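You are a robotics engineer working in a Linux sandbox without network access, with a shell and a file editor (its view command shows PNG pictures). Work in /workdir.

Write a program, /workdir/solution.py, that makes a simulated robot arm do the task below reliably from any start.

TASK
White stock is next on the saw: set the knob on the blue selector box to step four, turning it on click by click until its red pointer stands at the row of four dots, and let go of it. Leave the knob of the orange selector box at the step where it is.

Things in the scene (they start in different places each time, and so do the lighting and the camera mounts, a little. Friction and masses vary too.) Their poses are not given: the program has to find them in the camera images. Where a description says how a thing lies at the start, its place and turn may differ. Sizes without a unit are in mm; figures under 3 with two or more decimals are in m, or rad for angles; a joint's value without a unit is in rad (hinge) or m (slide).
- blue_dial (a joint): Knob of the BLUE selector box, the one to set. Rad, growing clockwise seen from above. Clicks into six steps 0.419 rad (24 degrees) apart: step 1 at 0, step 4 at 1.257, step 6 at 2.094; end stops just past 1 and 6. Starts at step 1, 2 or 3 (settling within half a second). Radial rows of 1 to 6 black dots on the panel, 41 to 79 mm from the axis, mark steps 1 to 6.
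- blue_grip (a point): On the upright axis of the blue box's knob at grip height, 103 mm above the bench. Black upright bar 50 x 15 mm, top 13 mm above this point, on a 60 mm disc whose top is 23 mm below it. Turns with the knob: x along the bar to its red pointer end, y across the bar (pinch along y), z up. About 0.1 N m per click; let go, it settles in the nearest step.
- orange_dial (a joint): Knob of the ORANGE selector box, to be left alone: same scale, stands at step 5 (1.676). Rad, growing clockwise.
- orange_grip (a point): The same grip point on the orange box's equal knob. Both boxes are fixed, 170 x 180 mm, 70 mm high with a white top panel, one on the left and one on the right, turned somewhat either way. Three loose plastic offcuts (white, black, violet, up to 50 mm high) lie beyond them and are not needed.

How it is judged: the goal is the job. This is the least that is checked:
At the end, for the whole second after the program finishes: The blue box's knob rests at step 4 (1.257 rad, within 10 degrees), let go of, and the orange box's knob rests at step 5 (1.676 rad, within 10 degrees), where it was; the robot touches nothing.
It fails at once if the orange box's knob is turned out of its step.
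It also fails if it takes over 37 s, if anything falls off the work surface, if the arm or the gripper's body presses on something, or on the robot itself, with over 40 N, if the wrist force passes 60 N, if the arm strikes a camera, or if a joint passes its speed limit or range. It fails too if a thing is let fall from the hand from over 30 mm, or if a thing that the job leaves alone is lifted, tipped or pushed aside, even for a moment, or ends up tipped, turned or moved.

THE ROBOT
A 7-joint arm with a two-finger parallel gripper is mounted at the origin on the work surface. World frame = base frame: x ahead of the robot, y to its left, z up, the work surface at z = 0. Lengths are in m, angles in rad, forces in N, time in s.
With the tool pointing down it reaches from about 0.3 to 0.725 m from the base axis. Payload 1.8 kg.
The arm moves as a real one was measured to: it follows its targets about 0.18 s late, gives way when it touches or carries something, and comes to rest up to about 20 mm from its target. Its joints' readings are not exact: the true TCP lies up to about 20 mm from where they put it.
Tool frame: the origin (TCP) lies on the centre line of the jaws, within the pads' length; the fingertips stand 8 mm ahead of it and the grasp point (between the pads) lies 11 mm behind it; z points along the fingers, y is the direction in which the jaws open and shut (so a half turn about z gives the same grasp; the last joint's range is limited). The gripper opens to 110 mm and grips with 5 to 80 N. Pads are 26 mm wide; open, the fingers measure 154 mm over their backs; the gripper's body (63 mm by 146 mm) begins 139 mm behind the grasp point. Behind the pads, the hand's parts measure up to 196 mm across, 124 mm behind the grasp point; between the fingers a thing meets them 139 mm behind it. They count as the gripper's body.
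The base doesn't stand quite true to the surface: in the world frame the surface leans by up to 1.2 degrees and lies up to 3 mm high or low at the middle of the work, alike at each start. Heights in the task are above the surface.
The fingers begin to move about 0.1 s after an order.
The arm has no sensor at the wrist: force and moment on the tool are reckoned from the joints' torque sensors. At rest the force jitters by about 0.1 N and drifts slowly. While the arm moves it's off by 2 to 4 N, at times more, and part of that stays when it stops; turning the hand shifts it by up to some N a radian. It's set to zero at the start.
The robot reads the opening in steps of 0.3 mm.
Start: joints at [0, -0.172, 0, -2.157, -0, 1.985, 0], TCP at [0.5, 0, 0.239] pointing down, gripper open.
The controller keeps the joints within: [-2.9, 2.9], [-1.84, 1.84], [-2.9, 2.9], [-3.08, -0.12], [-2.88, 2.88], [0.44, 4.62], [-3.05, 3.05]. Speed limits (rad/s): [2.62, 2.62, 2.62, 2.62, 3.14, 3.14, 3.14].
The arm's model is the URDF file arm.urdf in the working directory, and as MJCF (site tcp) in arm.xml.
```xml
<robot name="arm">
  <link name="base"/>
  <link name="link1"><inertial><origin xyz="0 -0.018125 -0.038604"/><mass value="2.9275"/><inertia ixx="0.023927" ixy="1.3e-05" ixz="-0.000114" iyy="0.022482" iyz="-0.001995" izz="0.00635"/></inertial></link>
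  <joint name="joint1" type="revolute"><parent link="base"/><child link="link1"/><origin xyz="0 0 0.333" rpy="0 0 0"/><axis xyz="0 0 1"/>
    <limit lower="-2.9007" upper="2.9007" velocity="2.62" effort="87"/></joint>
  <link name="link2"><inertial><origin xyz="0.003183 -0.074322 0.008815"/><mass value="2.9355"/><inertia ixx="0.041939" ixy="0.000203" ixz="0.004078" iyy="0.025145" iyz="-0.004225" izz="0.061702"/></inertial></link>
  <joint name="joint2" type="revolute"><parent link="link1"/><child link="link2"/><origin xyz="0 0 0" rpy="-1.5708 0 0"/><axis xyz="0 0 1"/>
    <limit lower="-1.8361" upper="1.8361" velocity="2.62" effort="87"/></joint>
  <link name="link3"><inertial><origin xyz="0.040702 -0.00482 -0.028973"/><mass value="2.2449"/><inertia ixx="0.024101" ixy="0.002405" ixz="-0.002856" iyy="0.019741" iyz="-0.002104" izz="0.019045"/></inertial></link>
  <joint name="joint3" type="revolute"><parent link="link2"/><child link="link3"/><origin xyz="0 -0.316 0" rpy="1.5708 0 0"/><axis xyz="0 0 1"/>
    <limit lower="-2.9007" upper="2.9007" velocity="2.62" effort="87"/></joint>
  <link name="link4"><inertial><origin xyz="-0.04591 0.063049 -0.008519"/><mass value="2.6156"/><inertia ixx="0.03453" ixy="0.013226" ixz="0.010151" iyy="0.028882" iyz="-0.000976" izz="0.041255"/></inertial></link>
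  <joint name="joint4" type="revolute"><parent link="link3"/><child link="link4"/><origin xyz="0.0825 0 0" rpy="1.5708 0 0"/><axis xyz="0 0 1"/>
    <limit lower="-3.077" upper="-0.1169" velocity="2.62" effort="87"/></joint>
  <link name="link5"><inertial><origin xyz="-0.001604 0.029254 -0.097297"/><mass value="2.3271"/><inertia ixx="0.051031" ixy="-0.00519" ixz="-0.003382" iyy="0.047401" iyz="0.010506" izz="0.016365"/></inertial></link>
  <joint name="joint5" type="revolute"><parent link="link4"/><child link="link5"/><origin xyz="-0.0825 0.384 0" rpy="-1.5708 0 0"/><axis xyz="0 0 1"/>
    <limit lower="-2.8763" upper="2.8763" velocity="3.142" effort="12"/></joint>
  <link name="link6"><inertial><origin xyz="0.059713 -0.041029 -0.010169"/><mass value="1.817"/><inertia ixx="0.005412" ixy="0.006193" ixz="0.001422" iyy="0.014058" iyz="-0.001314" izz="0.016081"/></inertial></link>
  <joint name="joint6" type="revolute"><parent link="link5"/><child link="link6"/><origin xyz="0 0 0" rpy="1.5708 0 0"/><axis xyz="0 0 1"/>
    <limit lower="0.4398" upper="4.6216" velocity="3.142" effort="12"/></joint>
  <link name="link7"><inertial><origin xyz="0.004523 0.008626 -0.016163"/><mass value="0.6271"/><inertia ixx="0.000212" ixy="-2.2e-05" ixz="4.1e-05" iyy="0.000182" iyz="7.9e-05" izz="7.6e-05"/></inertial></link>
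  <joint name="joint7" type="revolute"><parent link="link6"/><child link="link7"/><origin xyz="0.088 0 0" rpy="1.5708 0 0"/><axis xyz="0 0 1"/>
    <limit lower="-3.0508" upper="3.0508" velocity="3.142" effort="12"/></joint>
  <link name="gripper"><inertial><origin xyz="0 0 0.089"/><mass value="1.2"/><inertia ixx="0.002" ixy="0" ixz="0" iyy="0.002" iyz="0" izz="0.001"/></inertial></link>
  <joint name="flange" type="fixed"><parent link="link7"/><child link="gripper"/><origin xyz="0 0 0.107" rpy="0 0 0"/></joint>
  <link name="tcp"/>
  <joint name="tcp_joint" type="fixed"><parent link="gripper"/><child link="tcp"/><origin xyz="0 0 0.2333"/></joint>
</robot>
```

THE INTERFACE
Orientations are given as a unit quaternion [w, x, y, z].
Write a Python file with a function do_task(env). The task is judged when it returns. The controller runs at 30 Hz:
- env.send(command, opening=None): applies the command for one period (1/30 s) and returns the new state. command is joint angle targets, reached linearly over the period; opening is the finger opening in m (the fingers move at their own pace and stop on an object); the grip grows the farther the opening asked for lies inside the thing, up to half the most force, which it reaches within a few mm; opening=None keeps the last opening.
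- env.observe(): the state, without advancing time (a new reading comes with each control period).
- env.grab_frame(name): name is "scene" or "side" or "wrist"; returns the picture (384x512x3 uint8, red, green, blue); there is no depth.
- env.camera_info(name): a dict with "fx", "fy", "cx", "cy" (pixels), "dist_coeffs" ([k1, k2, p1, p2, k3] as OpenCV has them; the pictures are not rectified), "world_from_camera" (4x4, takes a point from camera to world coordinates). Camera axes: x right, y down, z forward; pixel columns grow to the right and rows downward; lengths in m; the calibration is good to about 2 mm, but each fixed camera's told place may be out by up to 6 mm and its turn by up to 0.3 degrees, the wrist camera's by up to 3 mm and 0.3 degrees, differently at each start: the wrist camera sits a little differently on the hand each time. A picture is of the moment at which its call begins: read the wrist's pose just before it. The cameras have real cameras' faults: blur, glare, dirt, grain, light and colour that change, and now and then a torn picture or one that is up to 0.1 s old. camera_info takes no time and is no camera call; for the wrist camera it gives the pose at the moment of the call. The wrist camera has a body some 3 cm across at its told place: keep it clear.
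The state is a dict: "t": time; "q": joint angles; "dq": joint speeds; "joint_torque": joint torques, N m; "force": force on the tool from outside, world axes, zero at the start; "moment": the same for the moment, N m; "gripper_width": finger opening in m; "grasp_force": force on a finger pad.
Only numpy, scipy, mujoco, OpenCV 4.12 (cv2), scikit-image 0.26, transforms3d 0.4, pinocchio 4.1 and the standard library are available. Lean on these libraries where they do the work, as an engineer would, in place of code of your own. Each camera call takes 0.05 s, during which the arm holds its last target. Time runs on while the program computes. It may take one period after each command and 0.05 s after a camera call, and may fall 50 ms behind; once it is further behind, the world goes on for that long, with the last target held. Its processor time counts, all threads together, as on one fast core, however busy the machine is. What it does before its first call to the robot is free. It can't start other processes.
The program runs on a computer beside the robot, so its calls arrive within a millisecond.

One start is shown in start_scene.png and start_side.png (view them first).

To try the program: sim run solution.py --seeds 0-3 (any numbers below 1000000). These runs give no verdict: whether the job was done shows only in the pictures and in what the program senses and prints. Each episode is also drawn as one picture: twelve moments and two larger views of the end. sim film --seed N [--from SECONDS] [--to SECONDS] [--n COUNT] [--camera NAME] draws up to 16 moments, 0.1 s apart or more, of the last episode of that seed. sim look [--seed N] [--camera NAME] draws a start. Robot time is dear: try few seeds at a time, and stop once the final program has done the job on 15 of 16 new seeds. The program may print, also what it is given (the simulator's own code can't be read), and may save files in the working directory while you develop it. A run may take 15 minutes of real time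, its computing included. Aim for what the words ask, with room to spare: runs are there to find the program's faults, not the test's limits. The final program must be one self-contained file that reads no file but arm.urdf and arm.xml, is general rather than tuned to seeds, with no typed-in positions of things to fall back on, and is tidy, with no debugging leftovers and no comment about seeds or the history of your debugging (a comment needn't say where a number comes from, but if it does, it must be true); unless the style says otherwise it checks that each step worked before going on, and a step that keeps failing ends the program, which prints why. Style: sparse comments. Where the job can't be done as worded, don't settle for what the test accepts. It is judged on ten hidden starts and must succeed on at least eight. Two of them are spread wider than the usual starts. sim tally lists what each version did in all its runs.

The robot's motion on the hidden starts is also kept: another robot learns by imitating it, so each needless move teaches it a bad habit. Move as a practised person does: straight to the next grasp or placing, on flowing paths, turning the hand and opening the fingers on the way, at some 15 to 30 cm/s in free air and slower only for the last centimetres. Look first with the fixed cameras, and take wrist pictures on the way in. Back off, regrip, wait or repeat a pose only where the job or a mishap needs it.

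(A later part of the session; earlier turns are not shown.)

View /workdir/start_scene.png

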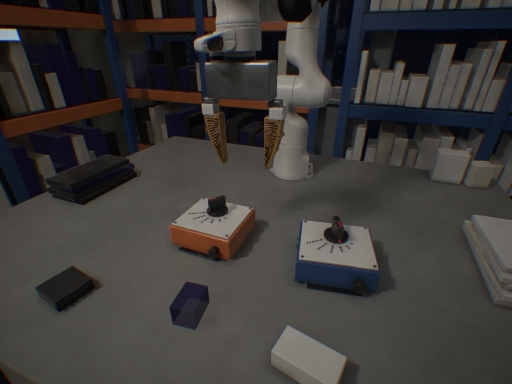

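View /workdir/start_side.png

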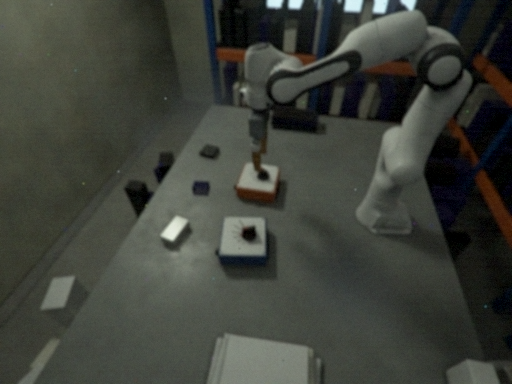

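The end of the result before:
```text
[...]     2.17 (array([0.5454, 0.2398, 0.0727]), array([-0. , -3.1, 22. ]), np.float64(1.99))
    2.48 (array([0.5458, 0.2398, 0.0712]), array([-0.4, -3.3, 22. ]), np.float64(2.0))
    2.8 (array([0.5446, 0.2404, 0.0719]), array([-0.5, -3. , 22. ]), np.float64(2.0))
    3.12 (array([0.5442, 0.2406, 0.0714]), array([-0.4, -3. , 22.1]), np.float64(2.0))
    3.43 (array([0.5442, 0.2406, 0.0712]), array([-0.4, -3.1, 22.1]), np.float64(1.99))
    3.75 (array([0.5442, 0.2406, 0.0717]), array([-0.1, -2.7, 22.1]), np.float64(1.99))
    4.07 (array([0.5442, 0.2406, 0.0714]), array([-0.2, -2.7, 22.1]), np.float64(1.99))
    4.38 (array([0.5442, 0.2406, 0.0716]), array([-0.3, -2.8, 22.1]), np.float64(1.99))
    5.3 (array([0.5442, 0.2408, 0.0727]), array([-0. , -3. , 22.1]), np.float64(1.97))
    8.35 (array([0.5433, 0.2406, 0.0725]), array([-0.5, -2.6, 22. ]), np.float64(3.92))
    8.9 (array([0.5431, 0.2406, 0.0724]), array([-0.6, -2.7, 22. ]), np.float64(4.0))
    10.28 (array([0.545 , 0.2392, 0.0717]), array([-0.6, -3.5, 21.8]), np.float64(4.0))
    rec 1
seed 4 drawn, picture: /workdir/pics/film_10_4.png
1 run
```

```bash
cd /workdir; cat > dev/an.py <<'E'
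import pickle,sys,numpy as np,cv2,mujoco
np.set_printoptions(precision=1,suppress=True,linewidth=220)
m=mujoco.MjModel.from_xml_path('arm.xml');D=mujoco.MjData(m)
def fk(q):
    D.qpos[:]=q;mujoco.mj_kinematics(m,D);return D.site_xpos[0].copy(),D.site_xmat[0].reshape(3,3).copy()
log,pics=pickle.load(open(f'data/r{sys.argv[1]}.pkl','rb'))
for c,o,s,n in log[::int(sys.argv[2])]:
    p,R=fk(s['q']);pr,Rr=fk(n[0])
    print(f"{s['t']:.2f}",p*1000,'err',(p-pr)*1000,'dq',(s['q']-n[0])*1000,'F',s['force'],'Mz %.2f'%s['moment'][2],'w %.1f g %.1f'%(s['gripper_width']*1000,s['grasp_force']))
ims=[p[3] for p in pics if p[0]=='wrist']
idx=np.linspace(0,len(ims)-1,9).round().astype(int) if len(ims)<12 else [1,2,3,5,8,-4,-3,-2,-1]
ims=[ims[i] for i in idx]
cv2.imwrite('pics/w.png',np.vstack([np.hstack(ims[i:i+3]) for i in (0,3,6)])[...,::-1])
E
python dev/an.py 1 6; python dev/an.py 0 4
```

View /workdir/pics/w.png

View /workdir/pics/film_9_1.png

```text
0.13 [498.9   0.  237.2] err [0. 0. 0.] dq [ 0. -0.  0.  0.  0.  0.  0.] F [0.1 0.  0. ] Mz 0.01 w 110.4 g 0.0
0.33 [498.3   0.  236.5] err [-1.1 -2.7  0.4] dq [-5.6 -1.7 -0.  -0.2  0.4 -3.4  5.8] F [0.4 0.  0.3] Mz 0.01 w 109.9 g 0.0
0.53 [497.4   2.9 234.6] err [ -4.7 -15.    5.2] dq [-31.1 -11.    0.    3.4   2.4 -22.2  38.2] F [ 0.7 -0.8  0.6] Mz 0.03 w 108.6 g 0.0
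0.73 [499.   20.4 228.7] err [ -8.6 -28.8  13. ] dq [-59.2 -29.7  -0.    4.2   6.7 -46.1  77. ] F [ 1.8 -0.5 -0.4] Mz 0.04 w 103.6 g 0.0
0.93 [504.7  55.  214.9] err [-10.8 -38.   18.2] dq [-76.1 -52.6   0.   -8.5  12.8 -55.9 108.7] F [ 3.5 -0.1  1.4] Mz 0.12 w 95.3 g 0.0
1.13 [510.8 101.5 194. ] err [-13.4 -40.   18.4] dq [-76.4 -73.    0.4 -34.2  19.7 -49.8 126.8] F [ 2.4 -1.6  0.8] Mz 0.14 w 84.3 g 0.0
1.38 [514.7 158.3 165.1] err [-21.5 -34.7  10.5] dq [-40.  -95.3   2.  -90.1 -22.8 -12.3 181.8] F [ 3.7 -0.2  1.5] Mz 0.24 w 71.0 g 0.0
1.63 [526.5 198.6 146.2] err [-14.2 -27.6   1.7] dq [-38.5 -39.    2.4 -37.6   0.2 -36.2  83.3] F [ 2.1 -3.1 -0.4] Mz 0.12 w 61.1 g 0.0
1.88 [533.8 230.5 136.7] err [-6.9 -6.1 -6.5] dq [-15.1   1.    2.4 -10.6  21.9 -10.   20.6] F [ 3.1 -1.2 -0.7] Mz 0.17 w 55.6 g 0.0
2.08 [532.3 240.1 137.2] err [-8.8  1.7 -5.7] dq [ -2.   -6.4   2.4 -22.1  23.4   7.2   6. ] F [ 3.6 -1.3 -0.7] Mz 0.21 w 55.1 g 0.0
2.33 [534.8 238.6 138.6] err [-7.3 -0.3  8.5] dq [ -1.3 -27.7   2.4 -13.   10.2 -17.4   5.4] F [ 1.9  0.7 -0. ] Mz 0.11 w 55.1 g 0.0
2.58 [538.4 239.1 128.8] err [-5.1 -0.4 19.3] dq [ -2.4 -38.6   2.4   2.1   9.8 -41.9  -0.2] F [2.4 1.4 1.6] Mz 0.15 w 55.1 g 0.0
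2.83 [543.9 240.  106.7] err [-0.1  0.2  7.9] dq [ -3.6 -10.7   2.4   8.2   5.4 -20.1  -4.7] F [3.7 1.  2. ] Mz 0.20 w 55.1 g 0.0
3.03 [544.5 239.7  96.1] err [ 1.1 -0.5 -2.6] dq [-5.1  8.6  2.4  5.8  3.6 -0.5 -7.2] F [ 3.2 -0.   1.5] Mz 0.18 w 55.1 g 0.0
3.28 [544.6 239.6  95.7] err [ 1.6 -0.8 -2.7] dq [-5.1  8.9  2.4  5.6  1.1  0.9 -5.4] F [ 3.4 -0.1  2. ] Mz 0.19 w 55.1 g 0.0
3.53 [544.2 240.5  95.7] err [ 1.4 -0.  -2.6] dq [-3.9  9.2  2.4  6.5  1.5 -0.1 -5.5] F [ 4.2 -0.4  2. ] Mz 0.24 w 55.1 g 0.0
3.78 [544.2 241.2  95.8] err [ 1.4  0.7 -2.5] dq [-2.3  8.8  2.4  5.8 -0.4  1.7 -3.8] F [ 4.5 -0.2  1.7] Mz 0.26 w 55.1 g 0.0
3.98 [544.2 241.3  95.9] err [ 1.3  0.9 -2.7] dq [-0.3  6.9  2.4  1.5 -5.9  6.9  2.4] F [ 4.3 -0.2  1.7] Mz 0.25 w 55.1 g 0.0
4.23 [544.6 241.1  96.5] err [ 1.6  0.7 -1.9] dq [-0.   5.2  1.9  0.9 -6.7  7.5  3.2] F [ 4.3 -0.4  1.6] Mz 0.24 w 55.1 g 0.0
4.48 [545.1 240.8  97.5] err [ 2.2  0.4 -0.9] dq [-0.3  3.6  1.   0.9 -6.   7.4  2.5] F [ 4.  -0.5  0.9] Mz 0.23 w 55.1 g 0.0
4.68 [542.5 242.6  97.6] err [-0.4  2.2 -0.8] dq [ 1.6  2.1  2.   0.6 -0.6  2.2  2.5] F [ 9.9 -5.5 -3.4] Mz 0.25 w 13.1 g 40.0
4.88 [542.8 242.2  97.8] err [-0.1  1.8 -0.7] dq [ 3.   2.   1.1  0.6 -4.1  2.1  2.5] F [ 4.9  1.2 -1.1] Mz 0.26 w 13.1 g 40.0
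5.08 [542.8 242.2  97.8] err [-0.1  1.8 -0.7] dq [ 2.9  2.   1.1  0.7 -4.1  2.1  2.5] F [ 5.1  1.3 -1.3] Mz 0.26 w 13.1 g 40.0
5.33 [542.8 242.2  97.8] err [-0.1  1.8 -0.7] dq [ 3.   2.   1.1  0.6 -4.1  2.1  2.5] F [ 5.2  1.3 -1.2] Mz 0.27 w 13.1 g 40.0
5.53 [542.8 242.2  97.8] err [-0.1  1.8 -0.7] dq [ 3.   2.   1.1  0.6 -4.1  2.2 -4.7] F [ 5.1  1.3 -1.2] Mz 0.26 w 13.1 g 40.0
5.73 [542.8 242.2  97.8] err [-0.1  1.8 -0.7] dq [  2.9   2.    1.    0.6  -4.1   2.1 -46.1] F [ 5.   1.6 -1.2] Mz 0.26 w 13.1 g 40.0
5.93 [542.8 242.2  97.8] err [-0.1  1.7 -0.7] dq [   2.9    2.     1.     0.6   -4.1    2.2 -103.5] F [ 4.5  1.5 -0.8] Mz 0.41 w 13.1 g 40.0
6.13 [542.9 242.1  97.8] err [-0.1  1.7 -0.7] dq [   2.9    2.     0.9    0.6   -4.1    2.2 -145.5] F [ 4.6  1.5 -2.6] Mz 0.37 w 13.1 g 40.0
6.33 [542.9 242.1  97.8] err [-0.1  1.7 -0.7] dq [   2.9    2.     0.9    0.6   -4.1    2.2 -167.3] F [ 4.4 -0.6 -0.7] Mz 0.28 w 13.1 g 40.0
6.53 [542.9 242.1  97.8] err [-0.1  1.6 -0.7] dq [   3.     2.     0.8    0.6   -4.1    2.2 -167.1] F [ 3.5  0.5 -1.3] Mz 0.13 w 13.1 g 40.0
6.73 [542.9 242.   97.8] err [-0.   1.6 -0.7] dq [   2.9    2.     0.7    0.6   -4.1    2.2 -151.9] F [ 4.9 -0.  -1.6] Mz 0.35 w 13.1 g 40.0
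6.93 [542.9 242.   97.8] err [-0.   1.6 -0.7] dq [   2.9    2.     0.6    0.6   -4.1    2.2 -114.5] F [ 4.9  0.1 -1.6] Mz 0.28 w 13.1 g 40.0
7.13 [543.  241.9  97.8] err [ 0.   1.5 -0.7] dq [  3.    2.    0.6   0.6  -4.1   2.2 -70.1] F [ 4.1  0.3 -1.7] Mz 0.20 w 13.1 g 40.0
7.33 [543.  241.9  97.8] err [ 0.   1.5 -0.7] dq [  2.9   2.    0.6   0.6  -4.1   2.2 -36.3] F [ 4.7  1.  -1.5] Mz 0.16 w 13.1 g 40.0
7.53 [543.  241.9  97.8] err [ 0.   1.5 -0.7] dq [  2.9   2.    0.5   0.6  -4.1   2.2 -25.6] F [ 4.2  1.3 -2.1] Mz 0.12 w 13.1 g 40.0
7.73 [543.  241.9  97.8] err [ 0.   1.5 -0.7] dq [  2.9   2.    0.5   0.6  -4.1   2.2 -24. ] F [ 4.3  1.3 -2.2] Mz 0.13 w 13.1 g 40.0
7.93 [543.  241.9  97.8] err [ 0.   1.5 -0.7] dq [  2.9   2.    0.5   0.6  -4.1   2.2 -23.8] F [ 4.3  1.4 -2.3] Mz 0.12 w 13.1 g 40.0
8.13 [543.  241.9  97.8] err [ 0.   1.5 -0.7] dq [  2.9   2.    0.5   0.6  -4.1   2.2 -23.8] F [ 4.4  1.4 -2.4] Mz 0.12 w 13.1 g 40.0
8.38 [543.  241.9  97.8] err [ 0.   1.5 -0.7] dq [  2.9   2.    0.5   0.6  -4.1   2.2 -23.8] F [ 4.5  1.4 -2.4] Mz 0.12 w 13.1 g 40.0
8.58 [543.5 241.   98. ] err [ 0.6  0.5 -0.4] dq [  2.9   1.6  -1.2   0.7  -4.1   2.2 -23.8] F [ 4.5  0.  -0.4] Mz 0.19 w 47.0 g 0.0
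8.78 [544.2 239.4  98.1] err [ 1.3 -1.1 -0.3] dq [  2.9   1.5  -4.    0.7  -4.1   2.2 -23.8] F [ 4.3 -0.1 -0.2] Mz 0.17 w 54.8 g 0.0
9.03 [544.3 239.3  98.1] err [ 1.3 -1.1 -1.2] dq [  2.9   2.9  -4.    0.1  -4.1   4.1 -23.8] F [ 4.4 -0.1 -0.3] Mz 0.18 w 55.1 g 0.0
9.23 [544.7 239.5  99.2] err [  2.5  -0.8 -14.2] dq [  2.4  23.1  -4.   -9.4  -4.7  35.9 -23.4] F [ 4.2 -0.1 -0.5] Mz 0.18 w 55.1 g 0.0
9.43 [547.6 240.8 111.5] err [  6.6   0.6 -27.9] dq [  1.6  42.6  -4.  -24.3  -5.5  81.7 -22.9] F [ 2.3  0.  -1.3] Mz 0.09 w 55.1 g 0.0
9.63 [547.4 240.3 138.2] err [  7.2   0.2 -18.3] dq [  1.   26.1  -4.  -20.5  -6.1  64.1 -22.6] F [ 4.1 -1.  -0.4] Mz 0.20 w 55.1 g 0.0
9.83 [546.6 239.6 159.1] err [ 6.4 -0.5  0.8] dq [  1.   -4.   -4.  -10.   -6.1  29.2 -22.5] F [ 4.4 -0.6 -1. ] Mz 0.20 w 55.1 g 0.0
10.03 [546.  239.3 161.7] err [ 5.8 -0.8  3.4] dq [  1.   -9.1  -4.   -9.8  -6.1  24.2 -22.5] F [ 3.7  0.  -1.2] Mz 0.16 w 55.1 g 0.0
10.23 [545.8 239.2 161.7] err [ 5.7 -0.8  3.3] dq [  1.   -9.1  -4.   -9.8  -6.1  23.7 -22.5] F [ 3.8  0.2 -1.3] Mz 0.14 w 55.1 g 0.0
0.13 [498.9   0.  237.2] err [ 0. -0.  0.] dq [-0.  0. -0.  0.  0.  0. -0.] F [0. 0. 0.] Mz -0.01 w 110.4 g 0.0
0.27 [498.6   0.  236.9] err [-0.7  0.7  0. ] dq [ 1.4 -1.5  0.  -1.4  0.2 -0.8  5.6] F [-0.   0.3  0.2] Mz 0.02 w 110.1 g 0.0
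0.40 [498.1   0.  236. ] err [-4.   5.2  1. ] dq [  9.7 -10.   -0.   -7.5   1.3  -5.5  39.6] F [0.3 0.6 0.4] Mz 0.05 w 109.9 g 0.0
0.53 [497.9  -0.3 234.6] err [-10.8  15.3   3.7] dq [ 28.  -28.7  -0.  -19.8   3.8 -16.  105.4] F [-0.3  1.1  1.4] Mz 0.04 w 108.6 g 0.0
0.67 [499.9  -5.1 231. ] err [-19.2  27.    7.1] dq [ 47.7 -56.1  -0.  -41.4   7.6 -24.5 173.1] F [1. 3. 1.] Mz 0.18 w 105.7 g 0.0
0.80 [505.9 -18.4 224.3] err [-27.1  36.1   9.5] dq [ 59.6 -86.6  -0.  -71.3  12.  -24.5 230.3] F [-1.3  3.2 -0.4] Mz 0.18 w 101.3 g 0.0
0.93 [516.6 -38.5 215.7] err [-32.9  42.2  11.7] dq [  64.  -111.    -0.1  -97.6   16.2  -22.9  270.7] F [-1.1  4.9  0.6] Mz 0.36 w 95.3 g 0.0
1.07 [531.5 -63.3 205.6] err [-35.6  45.5  13.2] dq [  63.8 -125.7   -0.9 -117.2   18.6  -19.   291. ] F [0.6 2.1 0.7] Mz 0.15 w 88.2 g 0.0
1.25 [ 555.  -101.3  189.5] err [-35.2  43.7   9.5] dq [  58.  -130.2   -2.5 -143.3   11.9    6.1  287.9] F [1.8 3.9 1.5] Mz 0.31 w 77.5 g 0.0
1.38 [ 570.  -126.6  178.8] err [-34.   38.5  -0. ] dq [  53.7 -128.9   -3.8 -176.7   -3.4   51.6  276. ] F [1.1 4.4 1.8] Mz 0.26 w 71.0 g 0.0
1.57 [ 594.1 -161.7  172.3] err [-23.   26.3   3.4] dq [  38.1 -101.7   -3.8 -138.3  -10.4   46.8  194. ] F [3.1 4.8 0.4] Mz 0.25 w 62.4 g 0.0
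1.70 [ 605.8 -180.5  167.7] err [-15.2  21.4  14.6] dq [ 34.1 -77.2  -3.9 -73.8 -13.7  -2.9 138.7] F [2.8 4.8 1.4] Mz 0.20 w 58.7 g 0.0
1.88 [ 610.1 -199.5  150.1] err [-12.3   7.5   2.7] dq [ 12.3 -27.3  -3.9 -28.4  -8.4 -17.8  60.7] F [0.9 4.3 0.9] Mz 0.24 w 55.6 g 0.0
2.02 [ 612.1 -205.4  139.9] err [-9.4  0.7 -7.5] dq [ -2.2  11.3  -3.9   5.5   7.9 -28.2  27.6] F [1.  4.5 1.2] Mz 0.21 w 55.1 g 0.0
2.20 [ 619.2 -204.9  139.9] err [-2.1  1.  -2.3] dq [ -1.8  14.4  -2.9  20.9  14.9 -27.5  11.7] F [ 0.2  3.8 -0.8] Mz 0.21 w 55.1 g 0.0
2.33 [ 622.7 -203.5  140.7] err [1.1 2.4 7.2] dq [ -0.1   4.5  -2.   29.7  17.9 -37.7   7.7] F [-0.   4.6 -0.5] Mz 0.24 w 55.1 g 0.0
2.52 [ 624.5 -203.2  137.2] err [ 2.4  3.  18.6] dq [  0.9 -12.8  -1.6  32.8  19.2 -50.2   0.6] F [0.2 5.6 0.6] Mz 0.29 w 55.1 g 0.0
2.65 [ 624.  -203.7  129. ] err [ 1.6  2.6 19.3] dq [  0.6 -17.3  -1.6  27.8  17.5 -48.5  -2.2] F [1.  5.9 1.1] Mz 0.25 w 55.1 g 0.0
2.83 [ 623.  -204.9  113. ] err [0.5 1.3 9.1] dq [  0.4  -9.5  -1.5  11.3  10.9 -22.7  -2.7] F [ 0.6  6.6 -0.4] Mz 0.31 w 55.1 g 0.0
2.97 [ 622.3 -205.2  104.8] err [-0.3  0.7  1.2] dq [-0.4 -0.8 -1.2  2.9  7.8 -6.3 -2.8] F [-0.2  5.7  0.3] Mz 0.31 w 55.1 g 0.0
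3.15 [ 622.3 -205.2  102.4] err [-0.4  0.4 -1.1] dq [-0.7  1.8 -0.3  0.3  4.3 -0.7 -2.7] F [0.3 6.1 1.4] Mz 0.31 w 55.1 g 0.0
3.28 [ 622.6 -205.   102.5] err [-0.2  0.3 -0.7] dq [-0.7 -0.3  0.1 -2.7  2.7  2.9 -2.3] F [0.3 5.9 0.9] Mz 0.29 w 55.1 g 0.0
3.47 [ 622.6 -204.9  102.5] err [-0.2  0.3 -0.7] dq [-0.2 -1.2  0.1 -4.1  1.2  4.5 -1.5] F [0.1 5.9 1.1] Mz 0.30 w 55.1 g 0.0
3.60 [ 622.6 -204.9  102.5] err [-0.2  0.3 -0.8] dq [ 0.2 -1.5  0.1 -5.  -0.3  5.7  0.3] F [0.3 6.1 1. ] Mz 0.30 w 55.1 g 0.0
3.78 [ 622.6 -204.9  102.5] err [-0.2  0.2 -0.8] dq [ 0.2 -1.5  0.1 -5.1 -0.6  5.7  0.8] F [0.2 6.2 0.7] Mz 0.31 w 55.1 g 0.0
3.92 [ 622.6 -204.9  102.5] err [-0.2  0.2 -0.7] dq [ 0.1 -1.3  0.1 -4.5 -0.1  5.   0.4] F [0.3 6.3 0.8] Mz 0.31 w 55.1 g 0.0
4.10 [ 622.6 -204.9  102.5] err [-0.2  0.2 -0.7] dq [-0.  -1.3  0.1 -4.4  0.1  5.   0.3] F [0.2 6.3 0.6] Mz 0.32 w 55.1 g 0.0
4.23 [ 622.6 -204.9  102.5] err [-0.2  0.2 -0.7] dq [-0.  -1.4  0.1 -4.9  0.   5.5  0.4] F [0.2 6.2 0.7] Mz 0.32 w 55.1 g 0.0
4.42 [ 622.6 -204.9  102.5] err [-0.2  0.2 -0.7] dq [-0.  -1.4  0.1 -4.7  0.   5.3  0.4] F [0.1 6.3 0.6] Mz 0.33 w 55.1 g 0.0
4.55 [ 622.6 -204.9  102.5] err [-0.2  0.2 -0.8] dq [-0.  -1.4  0.1 -4.7 -0.   5.3  0.4] F [0.1 6.3 0.5] Mz 0.33 w 50.1 g 0.0
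4.68 [ 624.3 -205.5  102.9] err [ 1.5 -0.4 -0.3] dq [ 0.  -0.8  0.1 -4.2 -0.3 10.2  0.4] F [-3.8  7.9  1.5] Mz 0.42 w 13.1 g 40.0
4.82 [ 624.1 -205.4  102.8] err [ 1.3 -0.3 -0.5] dq [ 0.  -0.8  0.1 -4.3 -0.6  9.8  0.4] F [-1.   7.5  1.2] Mz 0.39 w 13.1 g 40.0
4.95 [ 624.1 -205.4  102.8] err [ 1.3 -0.3 -0.5] dq [ 0.  -0.8  0.1 -4.3 -0.6  9.8  0.4] F [-1.   7.3  1.1] Mz 0.39 w 13.1 g 40.0
5.08 [ 624.1 -205.4  102.8] err [ 1.3 -0.3 -0.5] dq [ 0.  -0.8  0.1 -4.3 -0.6  9.8  0.4] F [-1.   7.4  1. ] Mz 0.38 w 13.1 g 40.0
5.22 [ 624.1 -205.4  102.8] err [ 1.3 -0.4 -0.5] dq [ 0.  -0.8  0.1 -4.3 -0.6  9.8  0.4] F [-1.   7.4  1.1] Mz 0.38 w 13.1 g 40.0
5.40 [ 624.1 -205.4  102.8] err [ 1.3 -0.3 -0.5] dq [ 0.  -0.8  0.2 -4.3 -0.6  9.8 -0. ] F [-1.   7.3  1.1] Mz 0.38 w 13.1 g 40.0
5.53 [ 624.1 -205.4  102.8] err [ 1.3 -0.3 -0.5] dq [  0.   -0.8   0.2  -4.3  -0.6   9.8 -10.3] F [-0.9  7.4  1.1] Mz 0.38 w 13.1 g 40.0
5.67 [ 624.1 -205.4  102.8] err [ 1.3 -0.4 -0.5] dq [  0.   -0.8   0.1  -4.3  -0.6   9.8 -44.2] F [-1.1  7.3  1.1] Mz 0.39 w 13.1 g 40.0
5.80 [ 624.1 -205.4  102.8] err [ 1.3 -0.3 -0.5] dq [   0.    -0.8    0.1   -4.3   -0.6    9.8 -102.4] F [-0.8  6.9  1.1] Mz 0.43 w 13.1 g 40.0
5.93 [ 624.1 -205.4  102.8] err [ 1.2 -0.3 -0.5] dq [   0.    -0.8    0.1   -4.3   -0.6    9.6 -156.1] F [-1.6  7.4  1.7] Mz 0.61 w 13.3 g 40.0
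6.07 [ 623.8 -205.3  102.7] err [ 1.  -0.3 -0.5] dq [   0.    -0.8    0.1   -4.3   -0.6    9.  -198.5] F [-1.3  6.6  3.8] Mz 0.40 w 13.1 g 40.0
6.20 [ 623.6 -205.3  102.7] err [ 0.8 -0.2 -0.6] dq [   0.    -0.9    0.2   -4.3   -0.6    8.1 -229.6] F [-3.2  6.9  3.5] Mz 0.44 w 13.1 g 40.0
6.33 [ 623.3 -205.   102.7] err [ 0.5  0.  -0.6] dq [   0.    -1.1    0.3   -4.3   -0.6    7.  -247.7] F [-3.4  6.6  3.1] Mz 0.38 w 13.1 g 40.0
6.47 [ 623.1 -204.8  102.6] err [ 0.3  0.3 -0.6] dq [   0.1   -1.1    0.6   -4.3   -0.6    6.2 -256.4] F [-1.9  5.3  3. ] Mz 0.41 w 13.1 g 40.0
6.60 [ 622.9 -204.5  102.6] err [ 0.1  0.6 -0.6] dq [   0.2   -1.3    0.8   -4.3   -0.6    5.2 -247. ] F [-0.   5.   3.2] Mz 0.25 w 13.1 g 40.0
6.73 [ 622.8 -204.1  102.6] err [-0.1  0.9 -0.7] dq [   0.3   -1.4    1.1   -4.3   -0.6    4.4 -221.6] F [-1.3  4.4  3.8] Mz 0.17 w 13.1 g 40.0
6.87 [ 622.7 -203.9  102.6] err [-0.1  1.2 -0.7] dq [   0.4   -1.4    1.4   -4.3   -0.6    4.  -190.6] F [-0.8  5.1  3.2] Mz 0.37 w 13.1 g 40.0
7.00 [ 622.7 -203.6  102.6] err [-0.1  1.5 -0.7] dq [   0.5   -1.4    1.6   -4.3   -0.6    3.6 -148.7] F [0.3 4.4 4.4] Mz 0.27 w 12.8 g 40.0
7.13 [ 622.7 -203.4  102.5] err [-0.2  1.6 -0.7] dq [   0.6   -1.5    1.8   -4.3   -0.6    3.4 -104.5] F [-1.8  3.   4. ] Mz 0.05 w 12.8 g 40.0
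7.27 [ 622.7 -203.3  102.5] err [-0.2  1.7 -0.7] dq [  0.6  -1.5   1.9  -4.3  -0.6   3.3 -67.2] F [-2.5  2.7  3.7] Mz -0.02 w 12.8 g 40.0
7.40 [ 622.7 -203.3  102.5] err [-0.2  1.8 -0.7] dq [  0.6  -1.5   1.9  -4.3  -0.6   3.3 -45.7] F [-2.6  2.6  4.1] Mz -0.01 w 12.8 g 40.0
7.53 [ 622.7 -203.3  102.5] err [-0.2  1.8 -0.7] dq [  0.6  -1.5   1.9  -4.3  -0.6   3.2 -38.1] F [-3.4  2.9  4.1] Mz -0.06 w 13.1 g 40.0
7.67 [ 622.7 -203.3  102.5] err [-0.2  1.8 -0.7] dq [  0.6  -1.5   1.9  -4.3  -0.6   3.2 -36.2] F [-3.2  2.8  4.1] Mz -0.05 w 13.1 g 40.0
7.80 [ 622.7 -203.3  102.5] err [-0.2  1.8 -0.7] dq [  0.6  -1.5   1.9  -4.3  -0.6   3.2 -35.9] F [-3.2  2.8  4.3] Mz -0.05 w 13.1 g 40.0
7.93 [ 622.7 -203.3  102.5] err [-0.2  1.8 -0.7] dq [  0.6  -1.5   1.9  -4.3  -0.6   3.2 -35.8] F [-3.1  2.9  4.2] Mz -0.04 w 13.1 g 40.0
8.07 [ 622.7 -203.3  102.5] err [-0.2  1.8 -0.7] dq [  0.6  -1.5   1.9  -4.3  -0.6   3.2 -35.8] F [-3.1  2.9  4.2] Mz -0.05 w 13.1 g 40.0
8.20 [ 622.7 -203.3  102.5] err [-0.2  1.8 -0.7] dq [  0.6  -1.5   1.9  -4.3  -0.6   3.2 -35.8] F [-3.1  2.9  4.2] Mz -0.04 w 13.1 g 40.0
8.38 [ 622.7 -203.3  102.5] err [-0.2  1.8 -0.7] dq [  0.6  -1.5   1.9  -4.3  -0.6   3.2 -35.8] F [-3.1  2.8  4.3] Mz -0.04 w 13.1 g 40.0
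8.52 [ 622.8 -203.3  102.6] err [-0.   1.7 -0.7] dq [  0.6  -1.4   1.9  -4.3  -0.6   3.7 -35.8] F [ 0.2 -0.4  1.6] Mz 0.02 w 27.1 g 0.0
8.65 [ 622.8 -203.4  102.6] err [-0.   1.7 -0.7] dq [  0.6  -1.4   1.8  -4.3  -0.6   3.7 -35.8] F [0.1 0.1 1.3] Mz 0.02 w 53.0 g 0.0
8.78 [ 622.8 -203.4  102.6] err [-0.   1.7 -0.7] dq [  0.6  -1.4   1.8  -4.3  -0.6   3.7 -35.8] F [0.1 0.5 1.4] Mz 0.03 w 54.8 g 0.0
8.97 [ 622.8 -203.4  102.6] err [-0.   1.7 -0.7] dq [  0.6  -1.4   1.8  -4.3  -0.6   3.8 -35.8] F [-0.   0.4  1.5] Mz 0.03 w 55.1 g 0.0
9.10 [ 622.8 -203.4  102.6] err [ 0.1  1.6 -4.1] dq [  0.5   3.3   1.8  -6.6  -0.7  10.8 -35.7] F [-0.1  0.2  1.4] Mz 0.01 w 55.1 g 0.0
9.23 [ 623.  -203.5  102.8] err [  0.8   1.2 -15.4] dq [  0.1  18.7   1.8 -14.6  -1.   34.6 -35.5] F [-0.1  0.5  0.9] Mz 0.03 w 55.1 g 0.0
9.37 [ 625.5 -204.2  107.5] err [  3.9  -0.1 -28. ] dq [ -0.4  35.5   1.8 -25.6  -1.5  70.2 -35.2] F [-0.7  1.1 -0.4] Mz 0.07 w 55.1 g 0.0
9.50 [ 627.3 -205.   120.5] err [  6.3  -1.3 -31.3] dq [ -1.   39.1   1.8 -30.9  -2.   85.3 -34.9] F [ 0.9  0.1 -0.9] Mz 0.03 w 55.1 g 0.0
9.63 [ 627.  -205.1  139.3] err [  6.4  -1.8 -22. ] dq [ -1.3  25.8   1.8 -26.   -2.2  69.4 -34.7] F [-0.   1.4  0.6] Mz 0.11 w 55.1 g 0.0
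9.77 [ 626.3 -205.1  155.8] err [ 5.8 -1.8 -7.4] dq [ -1.4   5.8   1.8 -17.2  -2.2  44.1 -34.7] F [-0.6  1.8  2. ] Mz 0.12 w 55.1 g 0.0
9.90 [ 625.7 -205.   163.1] err [ 5.2 -1.7 -0.1] dq [ -1.4  -5.2   1.8 -14.5  -2.3  32.9 -34.7] F [-1.8  1.4  0.2] Mz 0.07 w 55.1 g 0.0
10.03 [ 625.3 -204.8  163.3] err [ 4.8 -1.5  0.2] dq [ -1.4  -5.8   1.8 -14.5  -2.2  31.4 -34.7] F [-1.4  1.1 -0.3] Mz 0.04 w 55.1 g 0.0
10.17 [ 625.2 -204.8  163.3] err [ 4.6 -1.5  0.1] dq [ -1.4  -5.8   1.8 -14.5  -2.2  31.  -34.7] F [-1.1  0.9 -0.2] Mz 0.04 w 55.1 g 0.0
```

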